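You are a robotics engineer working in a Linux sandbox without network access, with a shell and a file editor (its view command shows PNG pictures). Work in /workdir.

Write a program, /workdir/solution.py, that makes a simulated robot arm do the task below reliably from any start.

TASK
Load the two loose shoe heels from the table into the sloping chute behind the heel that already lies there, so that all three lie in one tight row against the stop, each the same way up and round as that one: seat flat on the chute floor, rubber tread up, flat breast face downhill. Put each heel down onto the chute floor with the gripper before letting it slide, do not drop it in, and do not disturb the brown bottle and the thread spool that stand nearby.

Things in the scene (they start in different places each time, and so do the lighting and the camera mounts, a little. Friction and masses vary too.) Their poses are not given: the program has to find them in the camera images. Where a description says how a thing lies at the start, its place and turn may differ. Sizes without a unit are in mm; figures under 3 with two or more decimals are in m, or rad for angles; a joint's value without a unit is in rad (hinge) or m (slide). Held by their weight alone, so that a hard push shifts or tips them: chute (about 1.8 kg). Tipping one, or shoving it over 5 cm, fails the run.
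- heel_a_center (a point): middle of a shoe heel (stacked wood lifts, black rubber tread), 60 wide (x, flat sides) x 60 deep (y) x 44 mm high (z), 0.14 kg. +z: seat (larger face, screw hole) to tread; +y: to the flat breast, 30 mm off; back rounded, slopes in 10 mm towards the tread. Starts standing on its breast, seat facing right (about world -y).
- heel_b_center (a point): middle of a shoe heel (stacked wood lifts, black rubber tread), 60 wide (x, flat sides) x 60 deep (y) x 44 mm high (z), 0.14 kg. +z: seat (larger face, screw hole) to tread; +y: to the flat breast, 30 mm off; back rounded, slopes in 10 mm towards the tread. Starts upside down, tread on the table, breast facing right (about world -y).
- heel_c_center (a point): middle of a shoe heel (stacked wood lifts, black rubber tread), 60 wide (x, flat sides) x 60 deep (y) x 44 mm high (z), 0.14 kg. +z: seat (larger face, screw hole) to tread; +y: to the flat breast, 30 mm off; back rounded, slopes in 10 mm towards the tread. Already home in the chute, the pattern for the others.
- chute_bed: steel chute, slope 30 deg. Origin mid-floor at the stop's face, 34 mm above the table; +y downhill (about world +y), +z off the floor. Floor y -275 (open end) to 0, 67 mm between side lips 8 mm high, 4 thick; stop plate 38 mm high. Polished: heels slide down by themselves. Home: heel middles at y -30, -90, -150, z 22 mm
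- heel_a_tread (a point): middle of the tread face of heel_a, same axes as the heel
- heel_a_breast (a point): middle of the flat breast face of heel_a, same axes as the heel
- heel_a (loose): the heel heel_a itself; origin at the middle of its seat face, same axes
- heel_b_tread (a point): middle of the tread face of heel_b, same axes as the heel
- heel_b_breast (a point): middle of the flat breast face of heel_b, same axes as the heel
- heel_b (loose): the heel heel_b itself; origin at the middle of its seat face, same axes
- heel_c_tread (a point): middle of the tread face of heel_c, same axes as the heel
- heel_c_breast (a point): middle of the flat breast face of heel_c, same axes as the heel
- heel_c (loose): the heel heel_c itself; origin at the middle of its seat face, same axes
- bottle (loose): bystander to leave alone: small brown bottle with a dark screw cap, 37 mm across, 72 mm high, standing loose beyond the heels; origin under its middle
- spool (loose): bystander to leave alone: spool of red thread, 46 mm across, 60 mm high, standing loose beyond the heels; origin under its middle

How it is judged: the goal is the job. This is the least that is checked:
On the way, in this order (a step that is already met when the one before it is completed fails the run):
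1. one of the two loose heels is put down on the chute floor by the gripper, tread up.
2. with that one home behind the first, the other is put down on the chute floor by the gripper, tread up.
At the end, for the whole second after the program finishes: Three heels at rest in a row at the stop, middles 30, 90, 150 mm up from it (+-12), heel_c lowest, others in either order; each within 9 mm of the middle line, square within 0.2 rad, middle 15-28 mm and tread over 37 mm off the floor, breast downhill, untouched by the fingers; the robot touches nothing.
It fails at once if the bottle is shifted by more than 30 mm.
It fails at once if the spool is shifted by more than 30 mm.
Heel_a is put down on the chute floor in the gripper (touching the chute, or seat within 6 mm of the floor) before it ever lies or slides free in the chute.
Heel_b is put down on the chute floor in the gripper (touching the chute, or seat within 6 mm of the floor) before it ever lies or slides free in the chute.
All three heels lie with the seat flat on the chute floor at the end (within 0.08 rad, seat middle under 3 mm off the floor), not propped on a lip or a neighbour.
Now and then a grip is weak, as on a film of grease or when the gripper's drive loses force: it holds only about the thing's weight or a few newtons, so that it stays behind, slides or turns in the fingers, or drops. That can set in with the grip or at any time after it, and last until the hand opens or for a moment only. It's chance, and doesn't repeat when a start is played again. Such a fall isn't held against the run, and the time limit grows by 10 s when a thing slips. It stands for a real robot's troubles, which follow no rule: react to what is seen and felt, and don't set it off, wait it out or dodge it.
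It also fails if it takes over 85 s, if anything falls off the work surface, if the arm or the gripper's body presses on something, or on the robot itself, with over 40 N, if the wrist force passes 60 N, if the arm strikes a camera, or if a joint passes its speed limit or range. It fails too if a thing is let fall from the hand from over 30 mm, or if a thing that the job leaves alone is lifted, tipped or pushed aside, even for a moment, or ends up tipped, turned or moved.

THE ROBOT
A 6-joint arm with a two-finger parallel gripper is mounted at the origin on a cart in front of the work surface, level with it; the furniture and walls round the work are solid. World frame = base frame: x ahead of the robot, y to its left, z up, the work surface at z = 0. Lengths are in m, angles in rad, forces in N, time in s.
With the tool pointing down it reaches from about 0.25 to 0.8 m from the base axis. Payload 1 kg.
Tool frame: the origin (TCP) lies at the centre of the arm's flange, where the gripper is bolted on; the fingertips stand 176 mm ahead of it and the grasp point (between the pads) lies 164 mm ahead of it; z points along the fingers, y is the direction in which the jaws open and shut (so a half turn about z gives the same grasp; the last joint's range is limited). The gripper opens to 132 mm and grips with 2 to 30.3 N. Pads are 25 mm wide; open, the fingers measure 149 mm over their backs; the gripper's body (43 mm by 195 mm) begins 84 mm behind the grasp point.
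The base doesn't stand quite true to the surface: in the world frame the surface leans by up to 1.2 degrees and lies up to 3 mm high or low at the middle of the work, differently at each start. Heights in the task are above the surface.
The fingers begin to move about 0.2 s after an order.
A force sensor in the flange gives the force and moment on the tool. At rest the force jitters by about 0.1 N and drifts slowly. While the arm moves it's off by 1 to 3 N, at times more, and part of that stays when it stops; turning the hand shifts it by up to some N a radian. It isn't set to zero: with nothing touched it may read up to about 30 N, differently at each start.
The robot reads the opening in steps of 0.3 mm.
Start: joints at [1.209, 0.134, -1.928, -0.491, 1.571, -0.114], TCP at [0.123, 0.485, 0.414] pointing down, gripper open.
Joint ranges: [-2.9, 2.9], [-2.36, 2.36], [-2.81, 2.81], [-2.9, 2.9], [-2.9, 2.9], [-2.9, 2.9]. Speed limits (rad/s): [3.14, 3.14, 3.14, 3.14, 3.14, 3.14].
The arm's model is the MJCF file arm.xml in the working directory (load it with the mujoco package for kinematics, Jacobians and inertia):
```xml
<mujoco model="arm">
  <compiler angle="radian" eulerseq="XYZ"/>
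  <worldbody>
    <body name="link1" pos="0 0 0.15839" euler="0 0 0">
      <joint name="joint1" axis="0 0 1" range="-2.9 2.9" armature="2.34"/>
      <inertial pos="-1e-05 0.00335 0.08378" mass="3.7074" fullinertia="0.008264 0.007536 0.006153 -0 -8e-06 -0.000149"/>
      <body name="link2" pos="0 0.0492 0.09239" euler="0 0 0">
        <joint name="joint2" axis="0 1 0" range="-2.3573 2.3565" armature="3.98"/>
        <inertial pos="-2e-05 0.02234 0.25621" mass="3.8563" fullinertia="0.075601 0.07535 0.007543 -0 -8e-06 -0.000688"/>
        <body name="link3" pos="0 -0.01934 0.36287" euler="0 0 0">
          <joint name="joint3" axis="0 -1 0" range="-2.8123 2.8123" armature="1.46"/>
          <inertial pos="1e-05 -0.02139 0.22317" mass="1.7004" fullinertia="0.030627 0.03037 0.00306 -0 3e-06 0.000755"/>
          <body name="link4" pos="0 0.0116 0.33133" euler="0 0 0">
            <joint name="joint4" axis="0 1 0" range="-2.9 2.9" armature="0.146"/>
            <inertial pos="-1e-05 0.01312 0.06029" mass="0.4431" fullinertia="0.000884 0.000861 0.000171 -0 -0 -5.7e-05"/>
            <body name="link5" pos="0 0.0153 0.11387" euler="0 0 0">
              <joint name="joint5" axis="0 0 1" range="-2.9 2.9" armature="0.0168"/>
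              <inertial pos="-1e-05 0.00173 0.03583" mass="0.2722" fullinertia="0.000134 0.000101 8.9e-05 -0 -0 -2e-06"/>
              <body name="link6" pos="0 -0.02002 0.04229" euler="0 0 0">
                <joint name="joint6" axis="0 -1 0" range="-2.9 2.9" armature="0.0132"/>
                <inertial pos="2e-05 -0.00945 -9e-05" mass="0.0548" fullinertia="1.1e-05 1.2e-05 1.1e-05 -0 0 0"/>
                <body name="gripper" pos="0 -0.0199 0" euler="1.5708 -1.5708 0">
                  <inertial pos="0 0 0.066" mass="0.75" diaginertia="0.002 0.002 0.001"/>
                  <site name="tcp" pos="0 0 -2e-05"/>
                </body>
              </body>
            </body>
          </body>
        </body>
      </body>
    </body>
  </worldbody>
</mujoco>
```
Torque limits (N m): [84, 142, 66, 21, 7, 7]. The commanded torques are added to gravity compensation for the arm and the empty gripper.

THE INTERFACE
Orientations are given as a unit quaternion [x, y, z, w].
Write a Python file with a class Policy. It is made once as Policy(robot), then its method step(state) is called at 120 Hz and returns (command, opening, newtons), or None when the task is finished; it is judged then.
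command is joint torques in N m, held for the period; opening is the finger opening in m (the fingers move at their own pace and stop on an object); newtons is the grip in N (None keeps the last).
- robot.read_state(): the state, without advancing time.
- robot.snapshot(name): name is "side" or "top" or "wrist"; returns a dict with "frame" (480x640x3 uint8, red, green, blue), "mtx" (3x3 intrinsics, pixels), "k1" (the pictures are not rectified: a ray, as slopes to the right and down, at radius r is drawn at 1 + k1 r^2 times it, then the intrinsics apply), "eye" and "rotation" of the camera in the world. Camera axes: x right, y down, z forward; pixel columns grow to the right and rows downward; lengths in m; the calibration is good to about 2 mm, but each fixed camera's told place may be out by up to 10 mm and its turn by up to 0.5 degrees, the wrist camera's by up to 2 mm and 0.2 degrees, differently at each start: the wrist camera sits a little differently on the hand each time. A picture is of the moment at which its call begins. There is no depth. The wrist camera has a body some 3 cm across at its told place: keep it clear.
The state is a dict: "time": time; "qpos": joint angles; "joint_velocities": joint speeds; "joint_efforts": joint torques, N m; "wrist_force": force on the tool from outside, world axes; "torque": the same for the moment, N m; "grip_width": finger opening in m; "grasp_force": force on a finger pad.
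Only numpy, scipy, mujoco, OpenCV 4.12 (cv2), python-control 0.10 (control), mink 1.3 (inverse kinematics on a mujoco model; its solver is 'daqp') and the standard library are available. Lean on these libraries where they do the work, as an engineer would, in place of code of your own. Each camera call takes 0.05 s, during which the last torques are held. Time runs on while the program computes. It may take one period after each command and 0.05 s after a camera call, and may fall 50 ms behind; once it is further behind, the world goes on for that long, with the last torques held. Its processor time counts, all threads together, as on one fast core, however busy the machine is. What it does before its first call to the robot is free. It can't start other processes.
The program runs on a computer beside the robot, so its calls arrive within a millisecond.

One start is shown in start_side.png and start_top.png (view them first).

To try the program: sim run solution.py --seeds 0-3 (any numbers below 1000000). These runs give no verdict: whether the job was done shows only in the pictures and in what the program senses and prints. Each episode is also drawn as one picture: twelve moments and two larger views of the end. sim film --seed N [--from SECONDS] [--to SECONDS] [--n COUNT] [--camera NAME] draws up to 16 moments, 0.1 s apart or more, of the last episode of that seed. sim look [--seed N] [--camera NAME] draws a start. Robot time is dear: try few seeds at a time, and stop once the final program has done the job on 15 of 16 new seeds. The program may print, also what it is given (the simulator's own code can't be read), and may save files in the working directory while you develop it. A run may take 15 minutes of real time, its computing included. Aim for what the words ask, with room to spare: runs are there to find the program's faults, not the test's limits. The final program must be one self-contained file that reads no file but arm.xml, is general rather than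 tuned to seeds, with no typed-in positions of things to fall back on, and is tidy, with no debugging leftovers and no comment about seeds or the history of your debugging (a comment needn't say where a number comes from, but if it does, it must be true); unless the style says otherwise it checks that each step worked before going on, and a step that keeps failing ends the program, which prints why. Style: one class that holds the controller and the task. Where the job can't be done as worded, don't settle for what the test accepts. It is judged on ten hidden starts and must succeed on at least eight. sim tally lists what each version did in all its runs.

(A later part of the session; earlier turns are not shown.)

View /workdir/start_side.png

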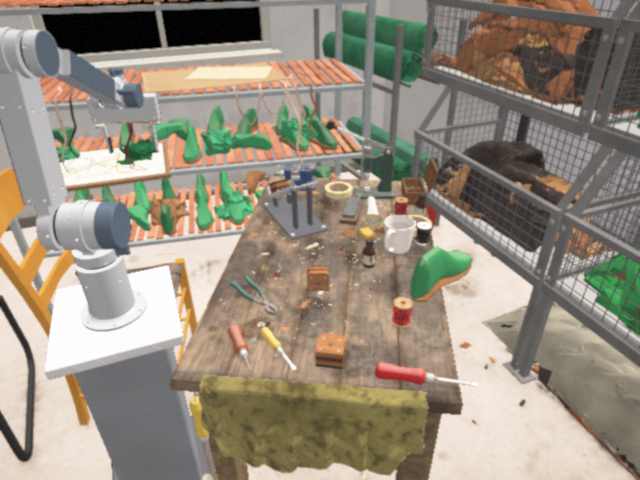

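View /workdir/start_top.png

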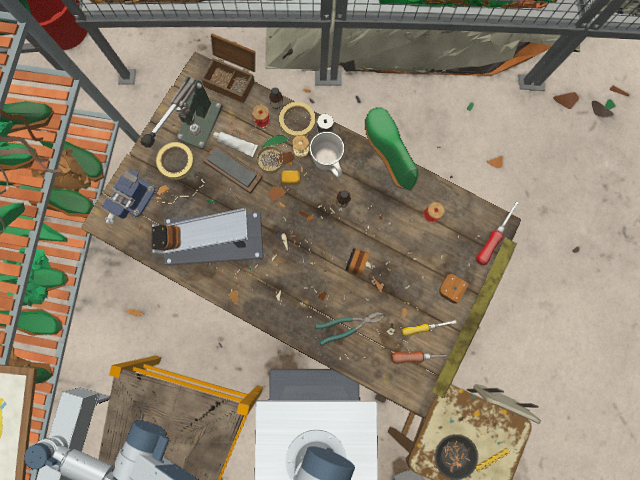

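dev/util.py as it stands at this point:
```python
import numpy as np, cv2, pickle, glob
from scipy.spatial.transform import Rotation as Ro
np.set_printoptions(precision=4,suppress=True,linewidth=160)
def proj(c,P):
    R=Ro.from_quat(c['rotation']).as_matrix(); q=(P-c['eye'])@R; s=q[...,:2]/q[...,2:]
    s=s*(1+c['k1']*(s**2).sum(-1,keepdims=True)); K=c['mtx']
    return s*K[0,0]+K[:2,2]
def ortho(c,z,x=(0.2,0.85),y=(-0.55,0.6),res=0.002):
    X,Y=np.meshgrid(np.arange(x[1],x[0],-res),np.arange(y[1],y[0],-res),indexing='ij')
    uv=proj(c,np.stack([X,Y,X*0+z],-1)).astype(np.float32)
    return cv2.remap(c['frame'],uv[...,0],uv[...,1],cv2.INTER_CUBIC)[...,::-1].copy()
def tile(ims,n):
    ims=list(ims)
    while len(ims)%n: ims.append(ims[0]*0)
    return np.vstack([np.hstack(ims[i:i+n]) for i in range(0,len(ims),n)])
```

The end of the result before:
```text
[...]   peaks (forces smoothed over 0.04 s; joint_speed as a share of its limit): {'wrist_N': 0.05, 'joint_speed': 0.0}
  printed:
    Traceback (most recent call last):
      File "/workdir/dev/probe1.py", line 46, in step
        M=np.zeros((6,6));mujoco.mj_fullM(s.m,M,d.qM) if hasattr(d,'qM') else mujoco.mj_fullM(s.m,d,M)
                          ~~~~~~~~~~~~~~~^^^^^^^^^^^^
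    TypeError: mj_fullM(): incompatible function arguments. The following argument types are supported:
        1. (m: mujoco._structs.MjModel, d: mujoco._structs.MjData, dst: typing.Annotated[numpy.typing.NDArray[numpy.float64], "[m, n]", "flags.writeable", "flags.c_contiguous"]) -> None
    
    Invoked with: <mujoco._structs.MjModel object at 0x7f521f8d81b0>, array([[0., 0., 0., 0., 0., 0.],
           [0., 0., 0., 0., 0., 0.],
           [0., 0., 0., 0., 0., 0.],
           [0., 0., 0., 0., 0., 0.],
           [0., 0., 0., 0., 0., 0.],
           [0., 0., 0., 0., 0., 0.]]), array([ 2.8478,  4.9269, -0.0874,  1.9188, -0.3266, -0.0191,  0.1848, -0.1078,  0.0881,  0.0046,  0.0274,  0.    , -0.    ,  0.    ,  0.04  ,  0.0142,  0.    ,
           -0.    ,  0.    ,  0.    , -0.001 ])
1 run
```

```bash
cd /workdir; sed -i 's/mujoco.mj_fullM(s.m,M,d.qM) if hasattr(d,.qM.) else //' dev/probe1.py; sim run dev/probe1.py --seeds 0-0; cat > dev/v1.py <<'E'
from util import *
import matplotlib.pyplot as plt
f=sorted(glob.glob('dev/data/p1*'))[-1];pics,log=pickle.load(open(f,'rb'));L=np.array(log)
cv2.imwrite('pics/z1.png',tile([c['frame'][...,::-1] for c in pics[2:]],3))
fig,ax=plt.subplots(4,1,figsize=(14,12));t=L[:,0]
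ax[0].plot(t,L[:,1:7]-L[:,19:25]);ax[0].legend(range(1,7));ax[1].plot(t,L[:,31:37]);ax[2].plot(t,L[:,37:40]);ax[3].plot(t,L[:,40]);plt.savefig('pics/z2.png')
E
python dev/v1.py
```

View /workdir/pics/z1.png

View /workdir/pics/z2.png

```text
seed 0: ran (10.88 s)
  peaks (forces smoothed over 0.04 s; joint_speed as a share of its limit): {'wrist_N': 3.15, 'joint_speed': 0.6}
  printed:
    ik 5 0.0 [ 0.4796  0.5367 -1.4136 -0.3795  1.5708 -1.0912]
    ik 3 0.0011471610000000076 [ 0.2845  0.4118 -1.6747 -0.5158  1.5708 -1.2863]
    ik 4 0.0019130649999999916 [-0.3089  0.1799 -1.9223 -0.5314  1.5708 -1.8797]
    ik 3 0.0022358380000000455 [-0.3089  0.4201 -2.0637 -0.913   1.5708 -1.8797]
    ik 3 0.0013321859999999575 [-0.5654  0.5151 -1.8955 -0.8398  1.5708 -2.1362]
    ik 4 0.0 [-0.0679  0.4403 -2.1029 -1.0199  0.9617 -1.6536]
    ik 5 0.0015281179999999672 [-0.7319  0.5795 -1.5498 -0.1209  2.0115 -2.4022]
seed 0 drawn, picture: /workdir/pics/film_20_0.png
1 run
```

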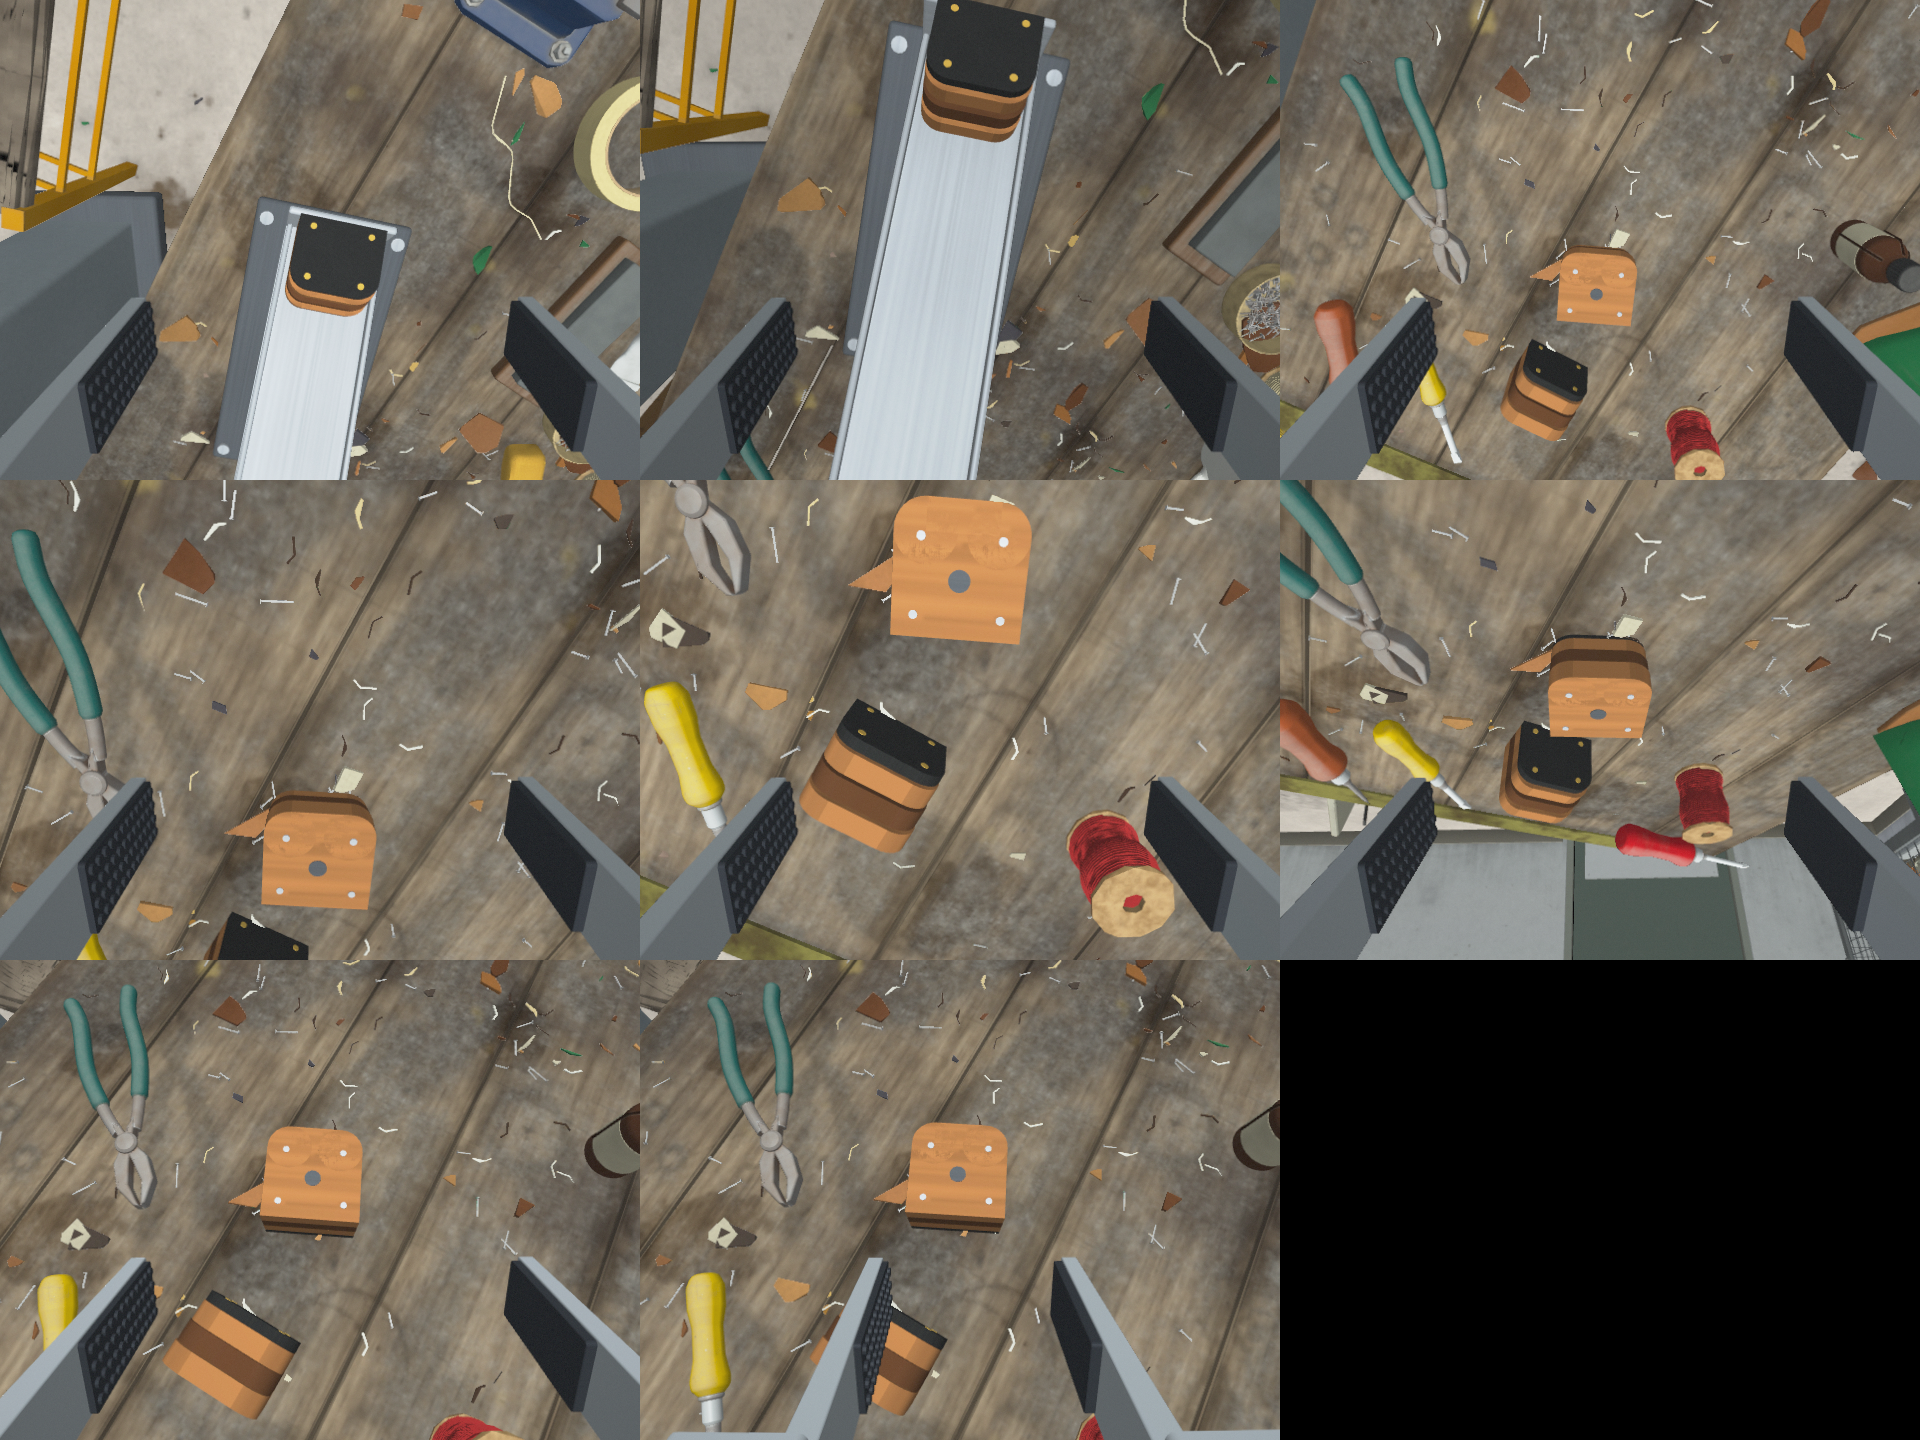

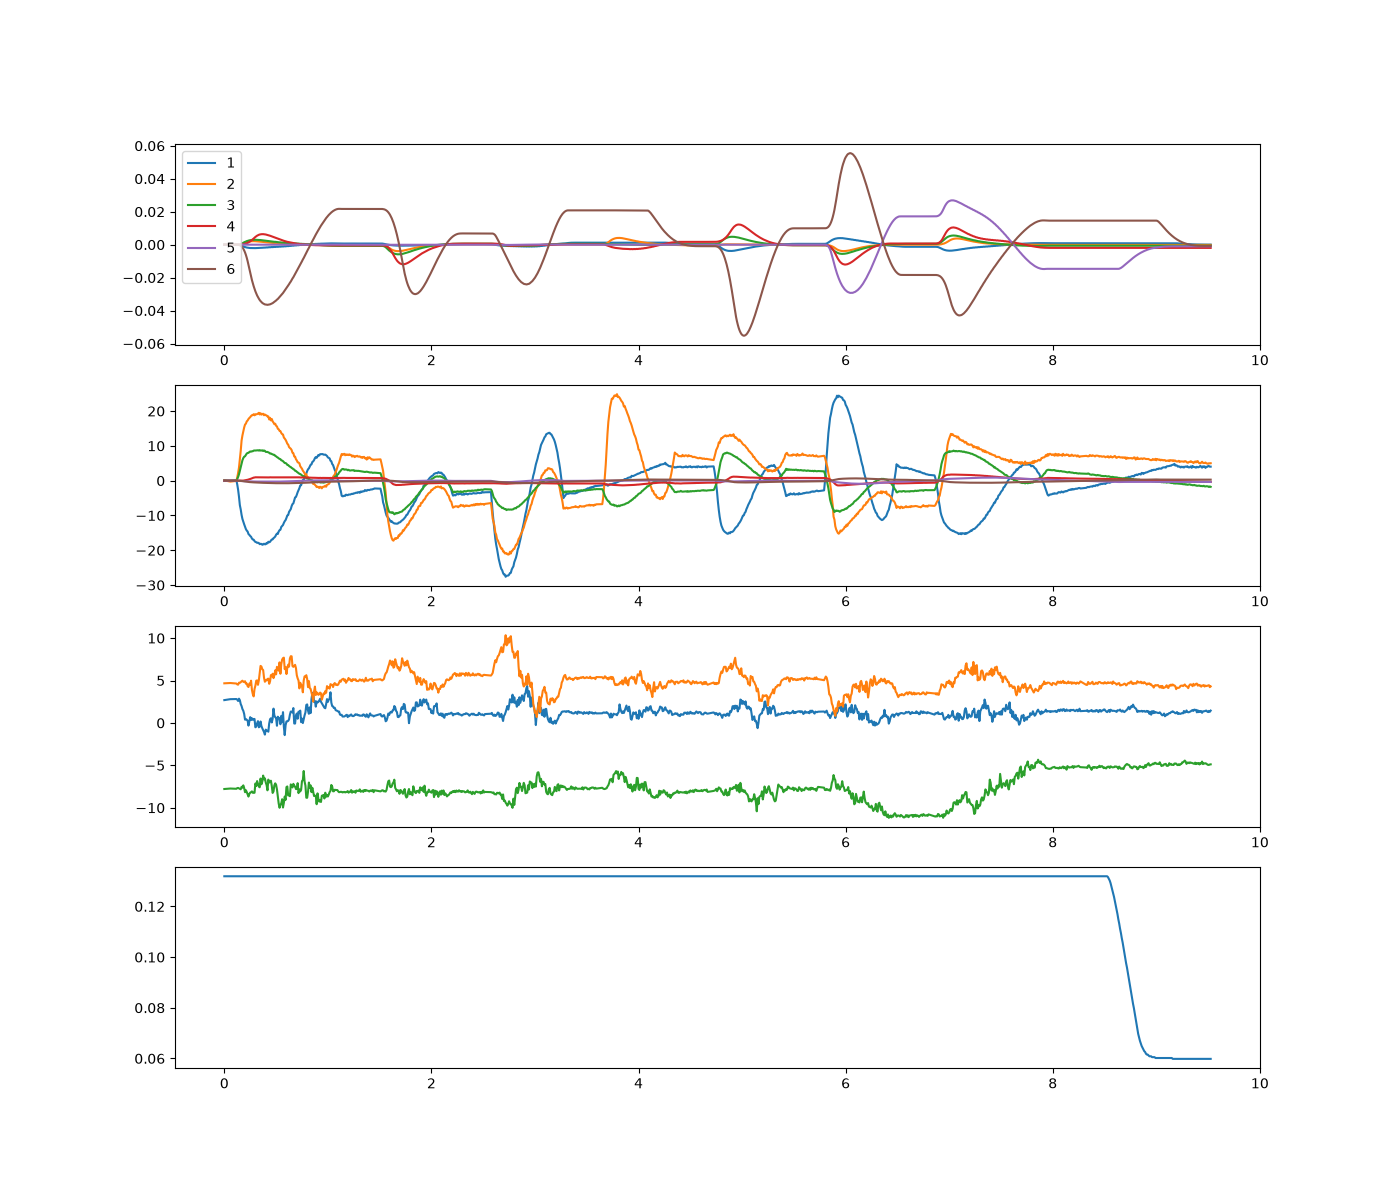

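```bash
cd /workdir; cat > dev/fr.py <<'E'
from util import *
import mujoco, matplotlib.pyplot as plt
f=sorted(glob.glob('dev/data/p1*'))[-1];pics,log=pickle.load(open(f,'rb'));L=np.array(log)
m=mujoco.MjModel.from_xml_path('arm.xml');m.opt.gravity[:]=0;d=mujoco.MjData(m)
t=L[:,0];q=L[:,19:25];v=L[:,25:31];tau=L[:,31:37]
print(np.unique(np.round(np.diff(t),4),return_counts=True))
a=np.diff(v,axis=0)/np.diff(t)[:,None]
from scipy.ndimage import gaussian_filter1d as G
r=[]
for i in range(len(a)):
    d.qpos[:]=q[i];d.qvel[:]=v[i];d.qacc[:]=a[i];mujoco.mj_inverse(m,d);r.append(tau[i]-d.qfrc_inverse)
r=G(np.array(r),1.5,axis=0)
fig,ax=plt.subplots(2,3,figsize=(15,9))
for j in range(6):
    ax.flat[j].plot(v[:-1,j],r[:,j],'.-',lw=.3,ms=3);k=abs(v[:-1,j])>.03
    print(j,np.linalg.lstsq(np.c_[np.sign(v[:-1,j]),v[:-1,j],np.ones(len(a))][k],r[k,j],rcond=None)[0])
plt.savefig('pics/z2.png')
cr=lambda i,x,y,w,h:cv2.resize(pics[i]['frame'][y:y+h,x:x+w,::-1],(900,900),interpolation=cv2.INTER_CUBIC)
cv2.imwrite('pics/z1.png',tile([cr(3,230,0,220,220),cr(2,220,180,200,200),cr(6,140,200,200,200),cr(7,190,140,220,220)],2))
E
python dev/fr.py
```

View /workdir/pics/z1.png

View /workdir/pics/z2.png

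View /workdir/pics/film_20_0.png

```text
(array([0.0083, 0.0084, 0.0583, 0.0584]), array([719, 361,   7,   2]))
0 [4.0982 2.9612 0.0147]
1 [ 7.4202  4.1869 -0.01  ]
2 [ 3.2016  1.8096 -0.0022]
3 [ 0.8039  0.2965 -0.0035]
4 [0.3434 0.3175 0.0005]
5 [ 0.2949  0.2385 -0.0002]
```

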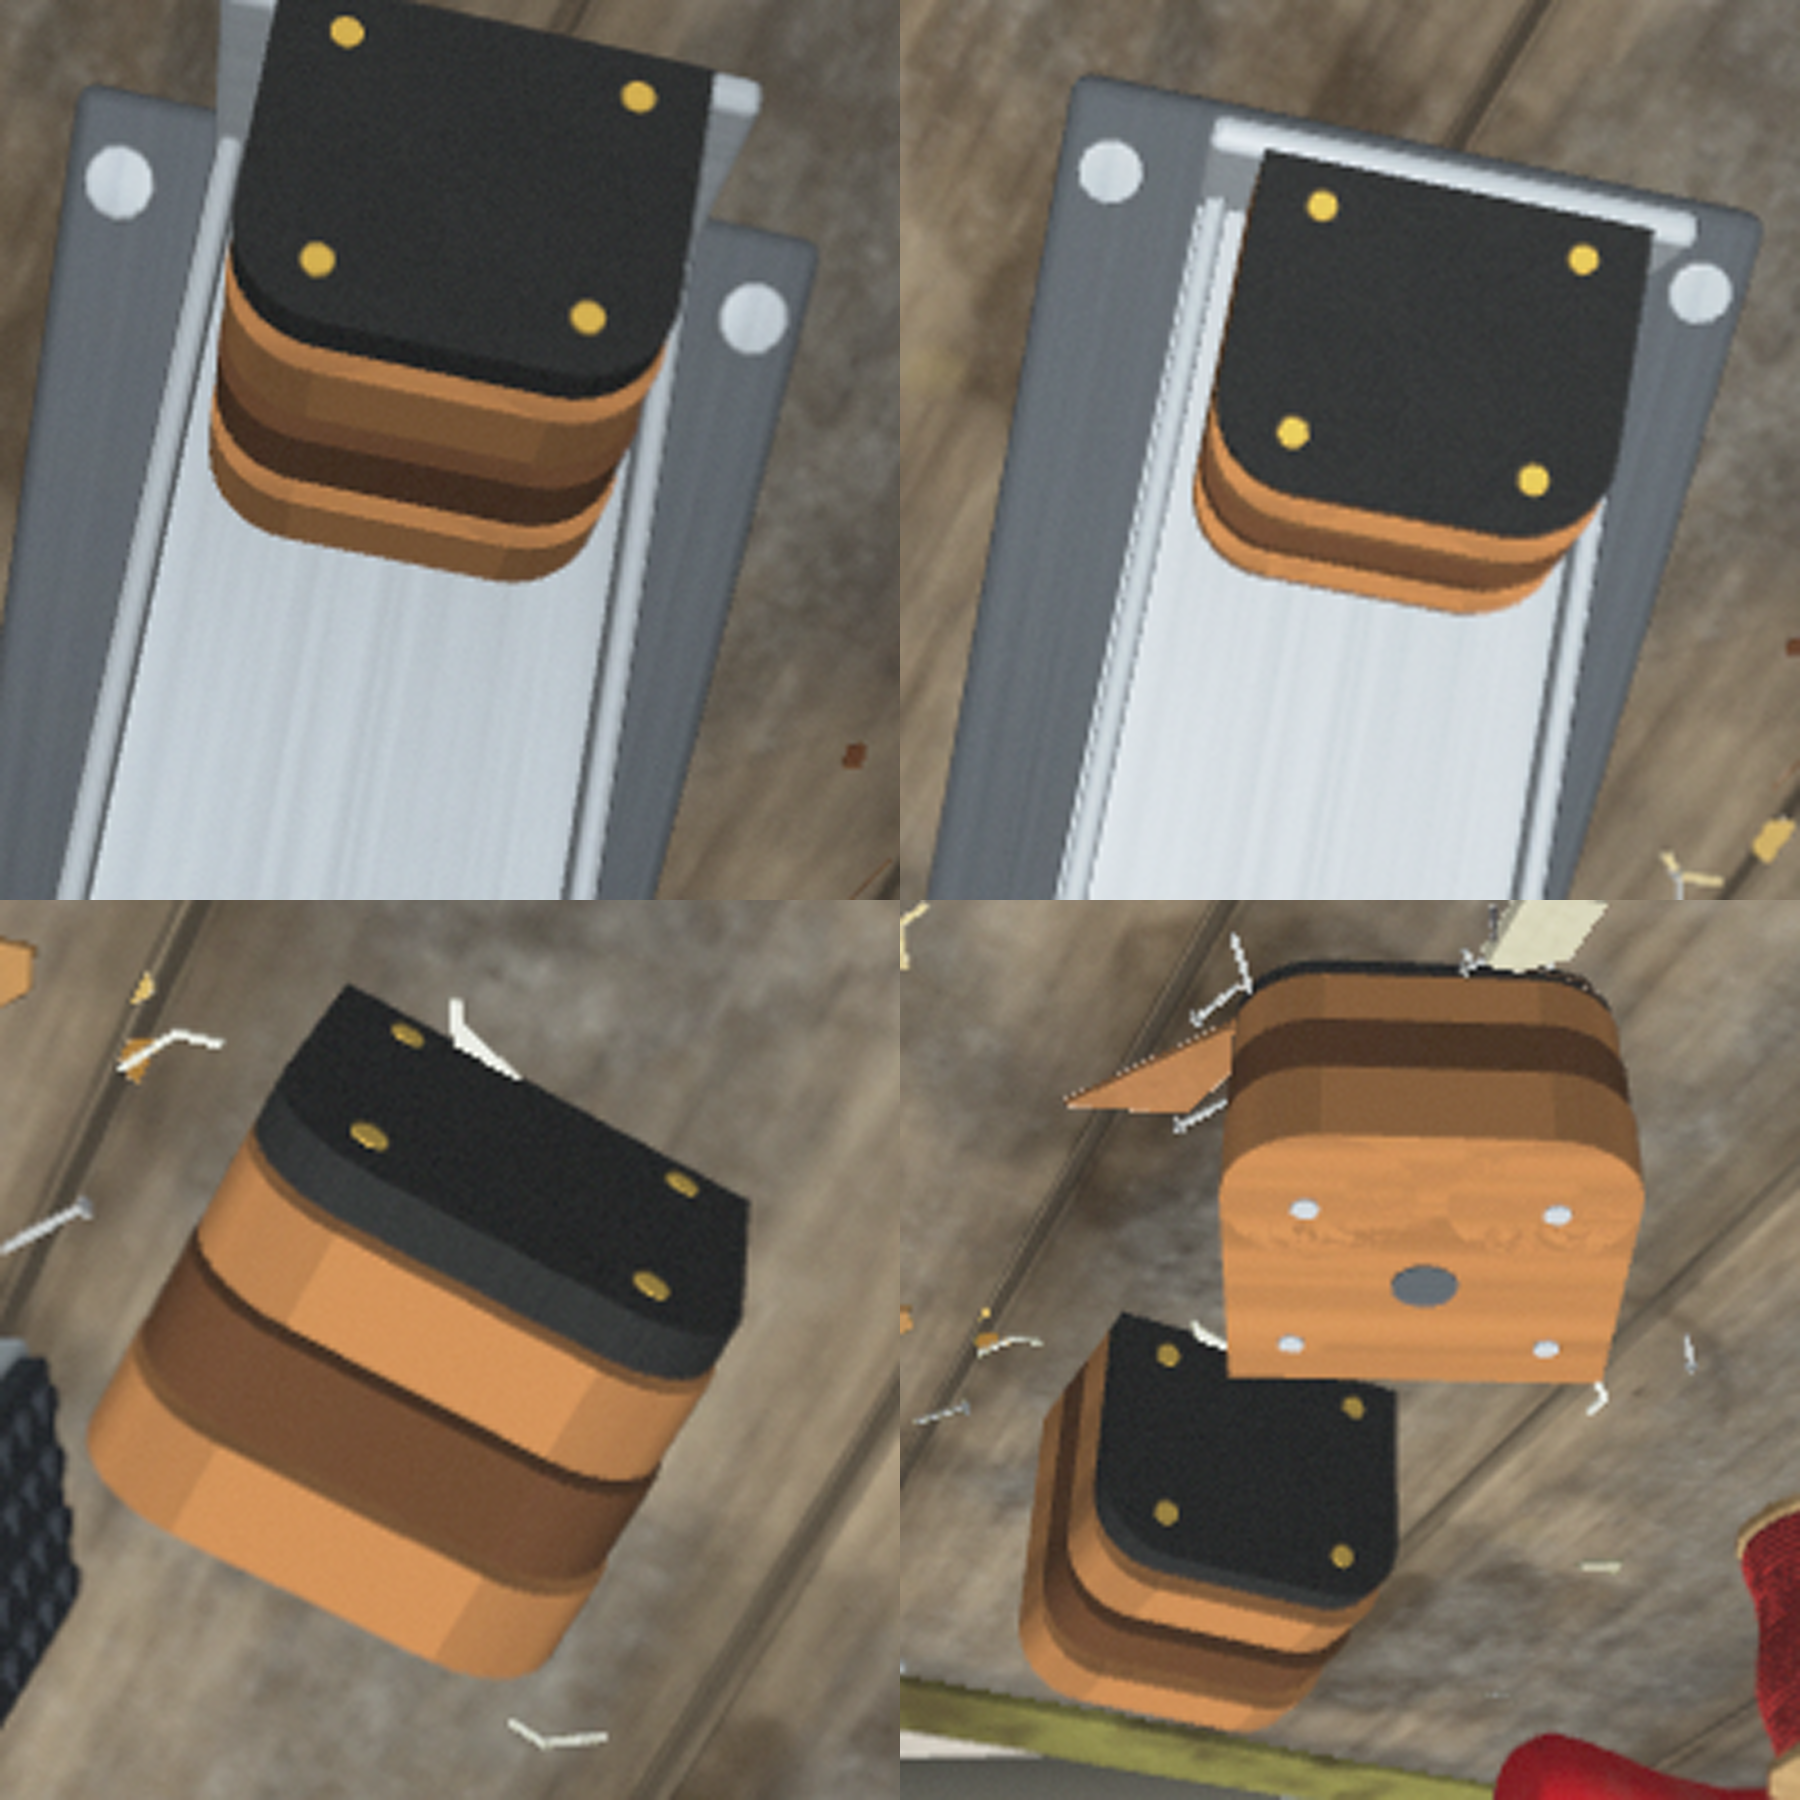

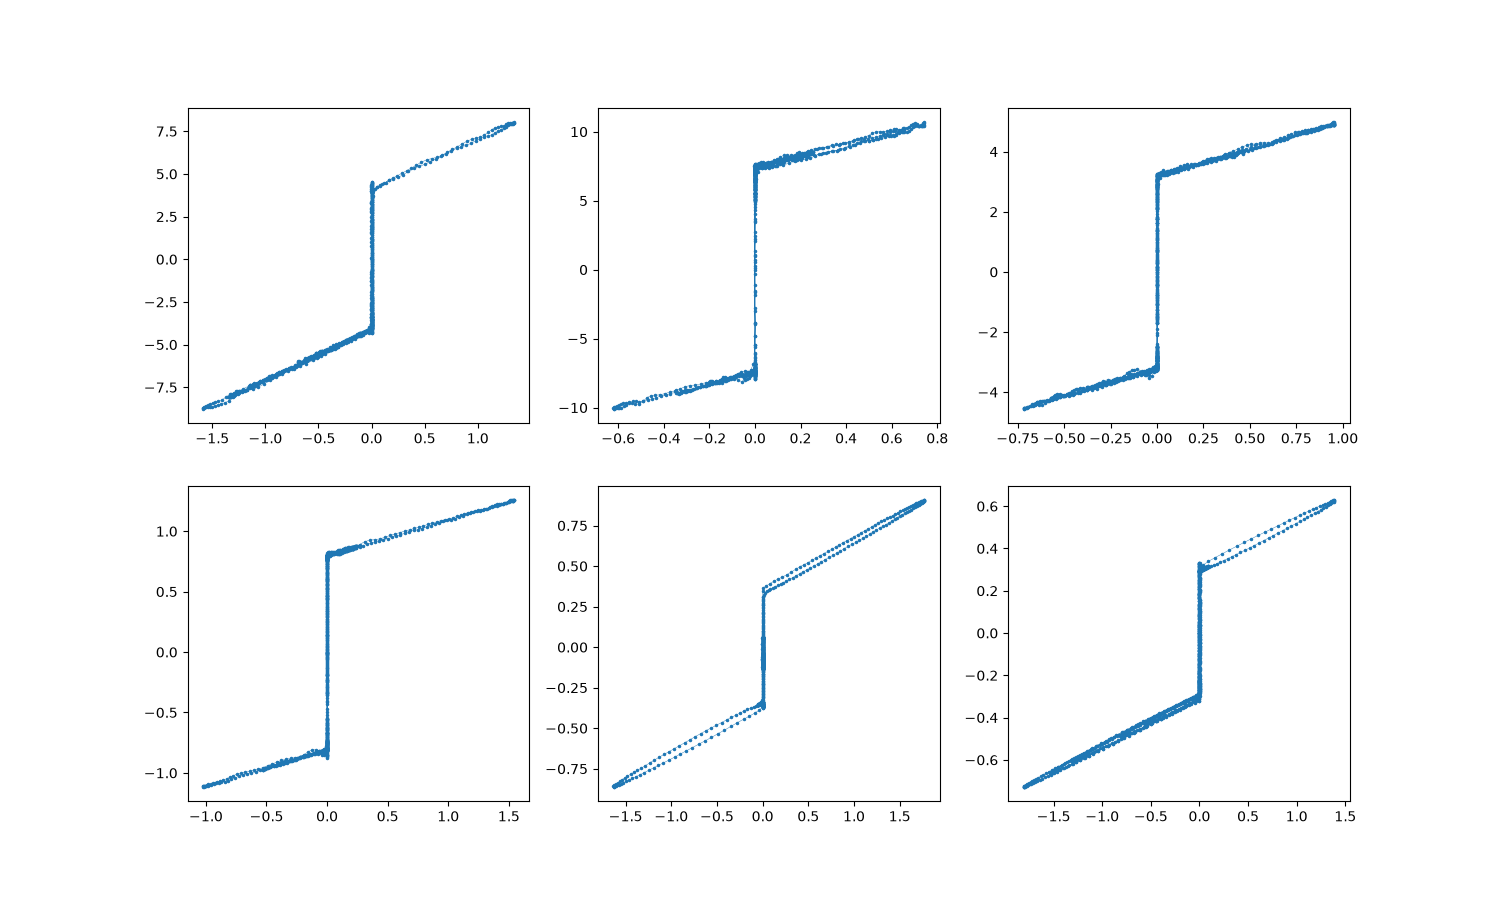

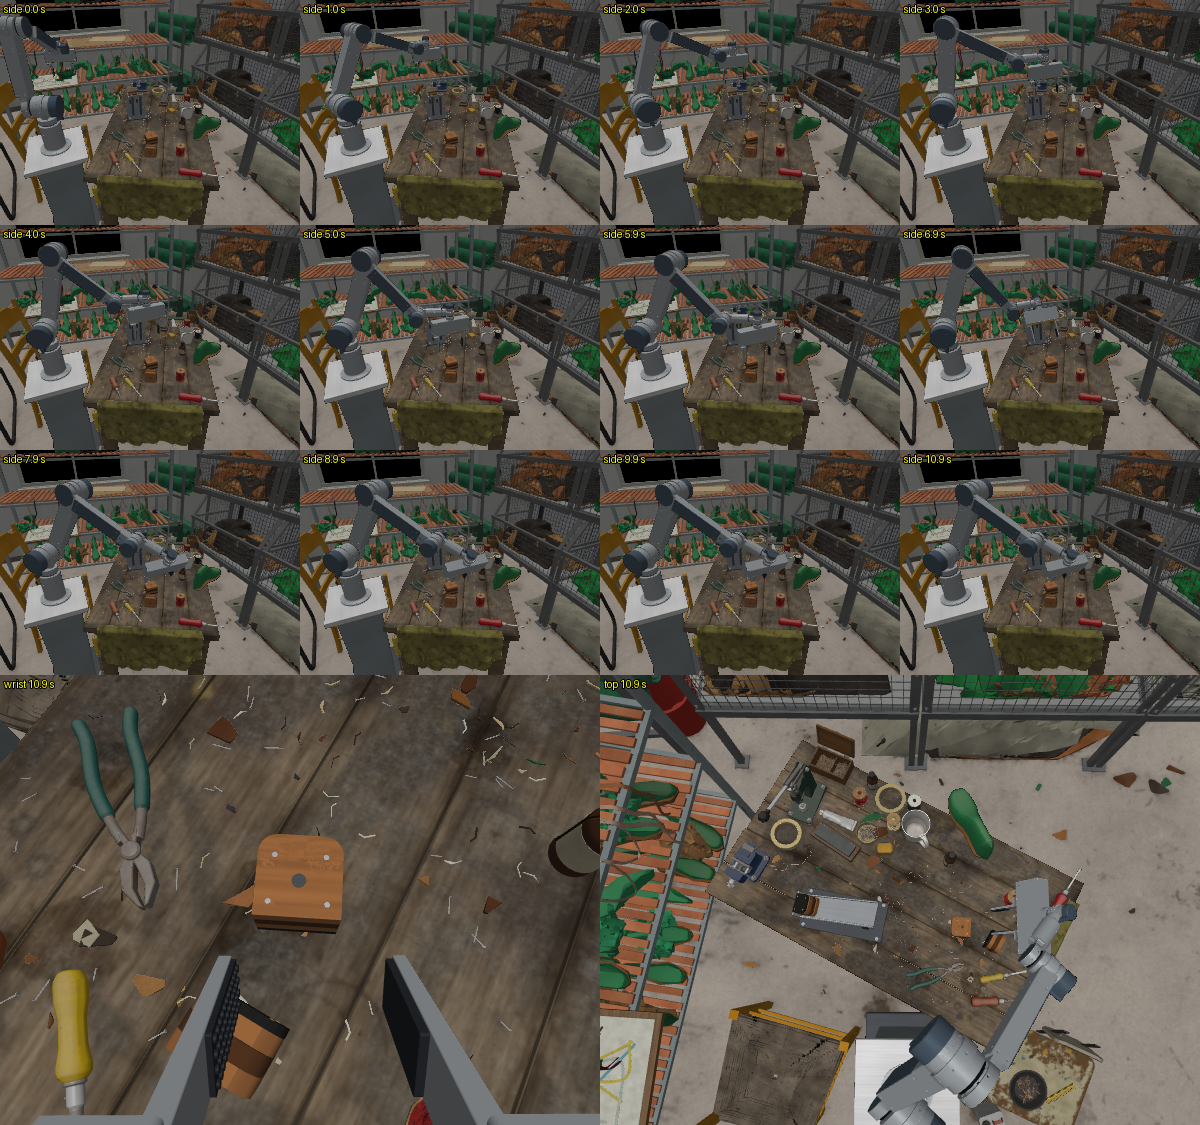

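```bash
cd /workdir; cat > dev/tri.py <<'E'
from util import *
from scipy.optimize import least_squares
f=sorted(glob.glob('dev/data/p1*'))[-1];pics,log=pickle.load(open(f,'rb'))
def cen(c,u,v,r=8):
    im=c['frame'].astype(float);u=int(u);v=int(v)
    p=im[v-r:v+r+1,u-r:u+r+1]; bg=np.median(p.reshape(-1,3),0); w=np.linalg.norm(p-bg,axis=2); w=np.clip(w/w.max()-.2,0,.6)
    Y,X=np.mgrid[v-r:v+r+1,u-r:u+r+1];return np.array([(w*X).sum(),(w*Y).sum()])/w.sum()
obs={4:[(295,272),(339,276),(291,311),(339,315)],5:[(286,358),(354,362),(280,411),(351,415)],6:[(281,55),(363,62),(272,134),(360,141)],7:[(289,215),(350,217),(285,248),(348,250)],8:[(286,188),(343,193),(277,240),(343,245)]}
U={i:np.array([cen(pics[i],*p) for p in o]) for i,o in obs.items()}
def cam(i,x):
    c=dict(pics[i]);R=Ro.from_quat(c['rotation']);c['eye']=c['eye']+R.apply(x[:3]*1e-3);c['rotation']=(R*Ro.from_rotvec(x[3:6]*1e-3)).as_quat()
    K=c['mtx'].copy();K[0,0]*=1+x[6]*1e-3;c['mtx']=K;return c
for pr in (1000,.1):
    r=least_squares(lambda x:np.r_[np.concatenate([(proj(cam(i,x[12:]),x[:12].reshape(4,3))-U[i]).ravel() for i in U]),x[12:]*pr*np.array([1,1,1,.5,.5,.5,.2])],np.r_[[.5,-.17,.044]*4,np.zeros(7)])
    P=r.x[:12].reshape(4,3);print(P,r.x[12:],r.fun[:40].std(),np.linalg.norm(P[[0,2,0]]-P[[1,3,2]],axis=1))
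for n,i,u,v in [('table',4,480,120),('table2',6,450,380),('seat',6,320,40),('floor',3,300,300),('plate',2,250,300),('tread',2,340,250),('finger',4,40,430),('pad',4,550,380)]:
    print(n,pics[i]['frame'][v-3:v+3,u-3:u+3].mean((0,1)))
for (x,y) in [(400,1330),(400,1450),(330,1530),(450,1230),(500,1150),(1450,1100),(1450,1040),(1450,1000)]:
    print(cv2.imread('pics/z1.png')[y,x,::-1])
cv2.imwrite('pics/z2.png',np.hstack([cv2.resize(pics[9]['frame'][280:480,120:560,::-1],None,fx=3,fy=3,interpolation=cv2.INTER_CUBIC)]))
E
python dev/tri.py; python -c "
import mujoco;print(mujoco.mj_multiRay.__doc__);print(mujoco.mj_geomDistance.__doc__)"
```

```text
[[ 0.4784 -0.1514  0.0454]
 [ 0.5143 -0.1538  0.0453]
 [ 0.474  -0.1852  0.0453]
 [ 0.514  -0.1878  0.0458]] [-0. -0. -0.  0.  0.  0. -0.] 0.35047369226746017 [0.036  0.04   0.0341]
[[ 0.479  -0.1497  0.045 ]
 [ 0.5149 -0.1522  0.0449]
 [ 0.4745 -0.1835  0.0449]
 [ 0.5145 -0.1863  0.0453]] [ 0.1567 -1.5688 -0.4062 -0.1454  1.5863  2.2523  0.99  ] 0.25874288978783366 [0.036  0.0401 0.0341]
table [117.0278 112.3056 103.    ]
table2 [116.8611  41.1944  41.7222]
seat [210.8333 145.75    88.9722]
floor [190.9722 201.2222 208.25  ]
plate [103.5833 110.6667 116.4722]
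tread [53.9722 56.0556 56.    ]
finger [101.6667 107.9444 111.25  ]
pad [35.5    38.3611 41.5833]
[211 147  90]
[115  78  52]
[212 147  91]
[56 58 60]
[36 36 37]
[134  96  63]
[74 53 37]
[133  95  61]
mj_multiRay(m: mujoco._structs.MjModel, d: mujoco._structs.MjData, pnt: typing.Annotated[numpy.typing.NDArray[numpy.float64], "[3, 1]"], vec: typing.Annotated[numpy.typing.NDArray[numpy.float64], "[m, 1]"], geomgroup: typing.Annotated[numpy.typing.NDArray[numpy.uint8], "[6, 1]"] | None, flg_static: bool, bodyexclude: typing.SupportsInt | typing.SupportsIndex, geomid: typing.Annotated[numpy.typing.NDArray[numpy.int32], "[m, 1]", "flags.writeable"], dist: typing.Annotated[numpy.typing.NDArray[numpy.float64], "[m, 1]", "flags.writeable"], normal: typing.Annotated[numpy.typing.NDArray[numpy.float64], "[m, 1]", "flags.writeable"] | None, nray: typing.SupportsInt | typing.SupportsIndex, cutoff: typing.SupportsFloat | typing.SupportsIndex) -> None

Intersect multiple rays emanating from a single point, compute normals if given. Similar semantics to mj_ray, but vec, normal and dist are arrays. Geoms further than cutoff are ignored.

mj_geomDistance(m: mujoco._structs.MjModel, d: mujoco._structs.MjData, geom1: typing.SupportsInt | typing.SupportsIndex, geom2: typing.SupportsInt | typing.SupportsIndex, distmax: typing.SupportsFloat | typing.SupportsIndex, fromto: typing.Annotated[numpy.typing.NDArray[numpy.float64], "[m, n]", "flags.writeable", "flags.c_contiguous"] | None) -> float

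Return smallest signed distance between two geoms and optionally segment from geom1 to geom2.
```

```bash
cd /workdir; cat > dev/col.py <<'E'
from util import *
fs=sorted(glob.glob('dev/data/start*'))
ims=[]
for f in [fs[i] for i in (0,3,8,10)]:
    d=pickle.load(open(f,'rb'));im=ortho(d['top'],0.03,x=(.25,.85),y=(-.55,.5))
    L=np.log(im.astype(np.float32)+4);rg=L[...,2]-L[...,1];gb=L[...,1]-L[...,0];V=im.max(2)
    cm=lambda a:cv2.applyColorMap(np.clip(a*255,0,255).astype(np.uint8),cv2.COLORMAP_TURBO)
    ims+=[im,cm(rg),cm(gb),cm(V/255)]
    print(np.median(rg),np.median(gb),np.median(V))
cv2.imwrite('pics/z1.png',tile(ims,4))
E
python dev/col.py
```

View /workdir/pics/z1.png

View /workdir/pics/z2.png

```text
0.08158016 0.18442917 130.0
0.09622812 0.12783337 134.0
0.08961201 0.12482309 122.0
0.10536051 0.14197016 140.0
```

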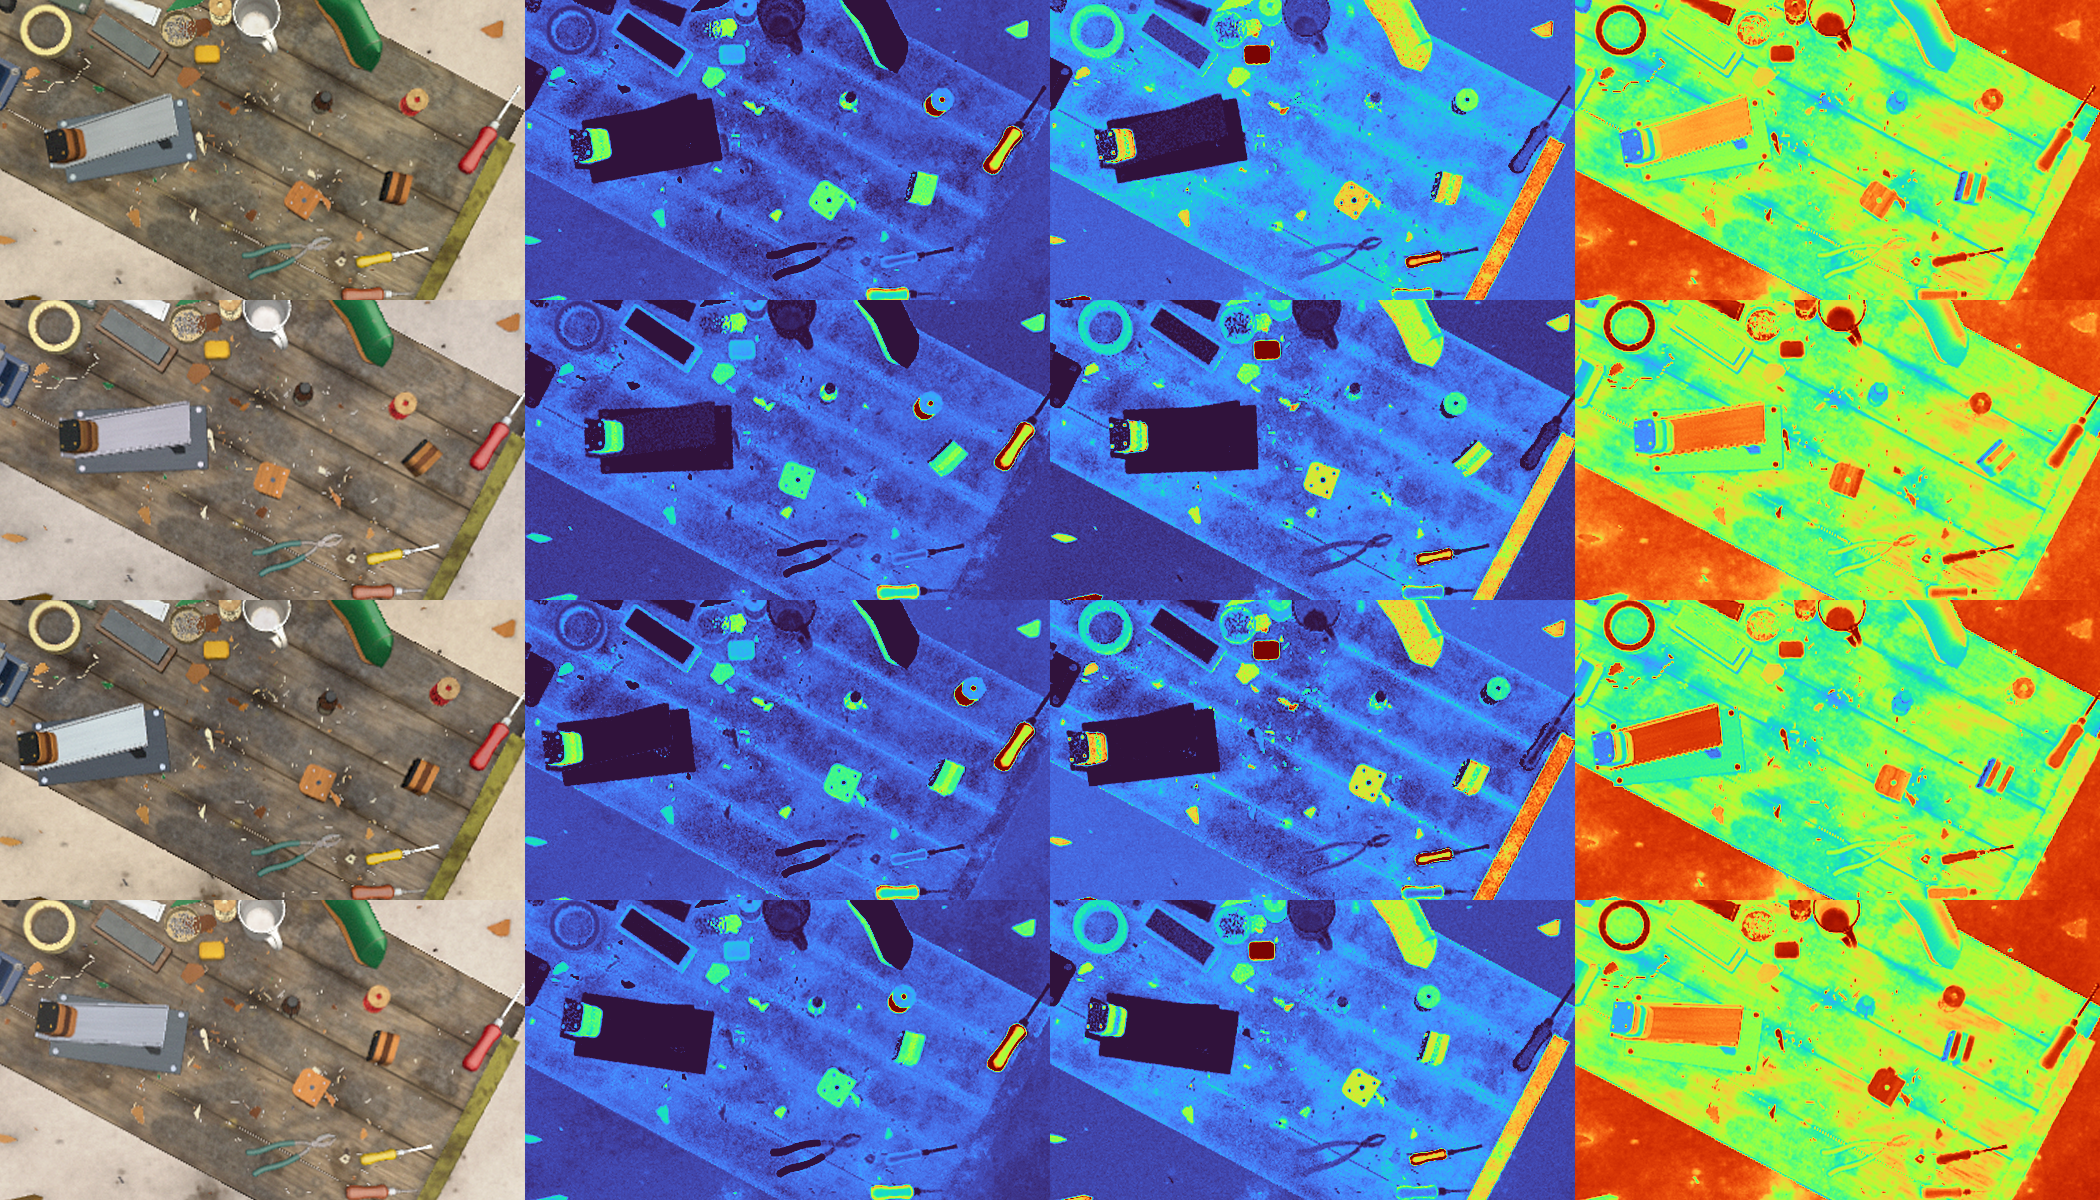

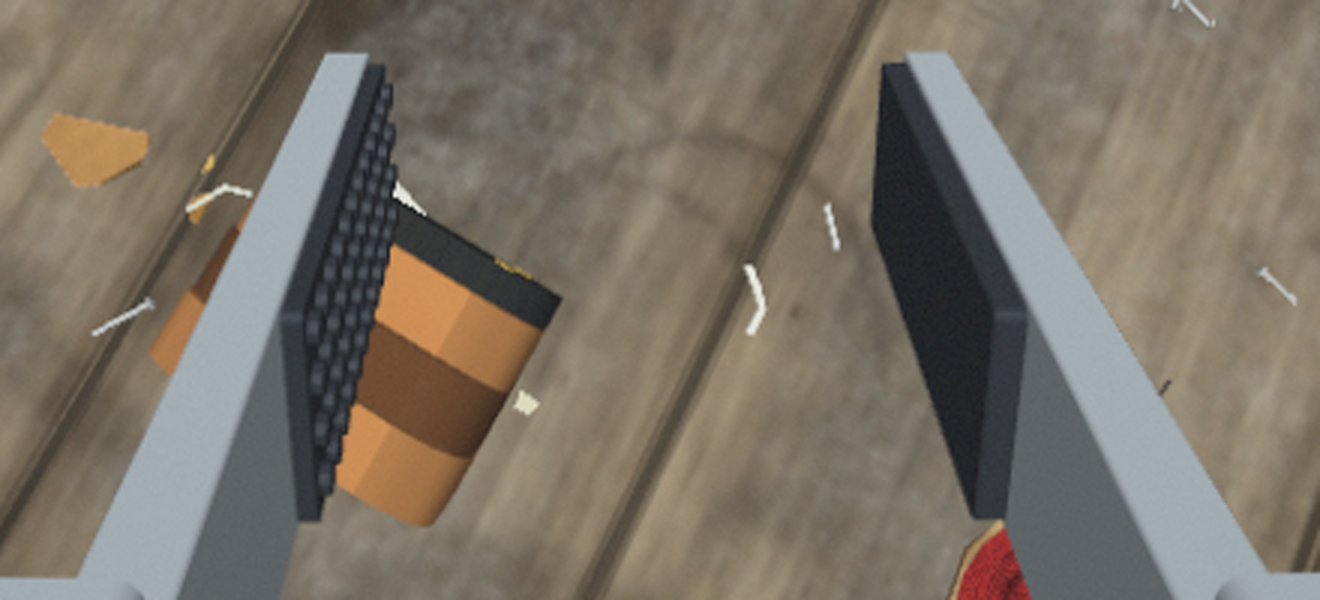

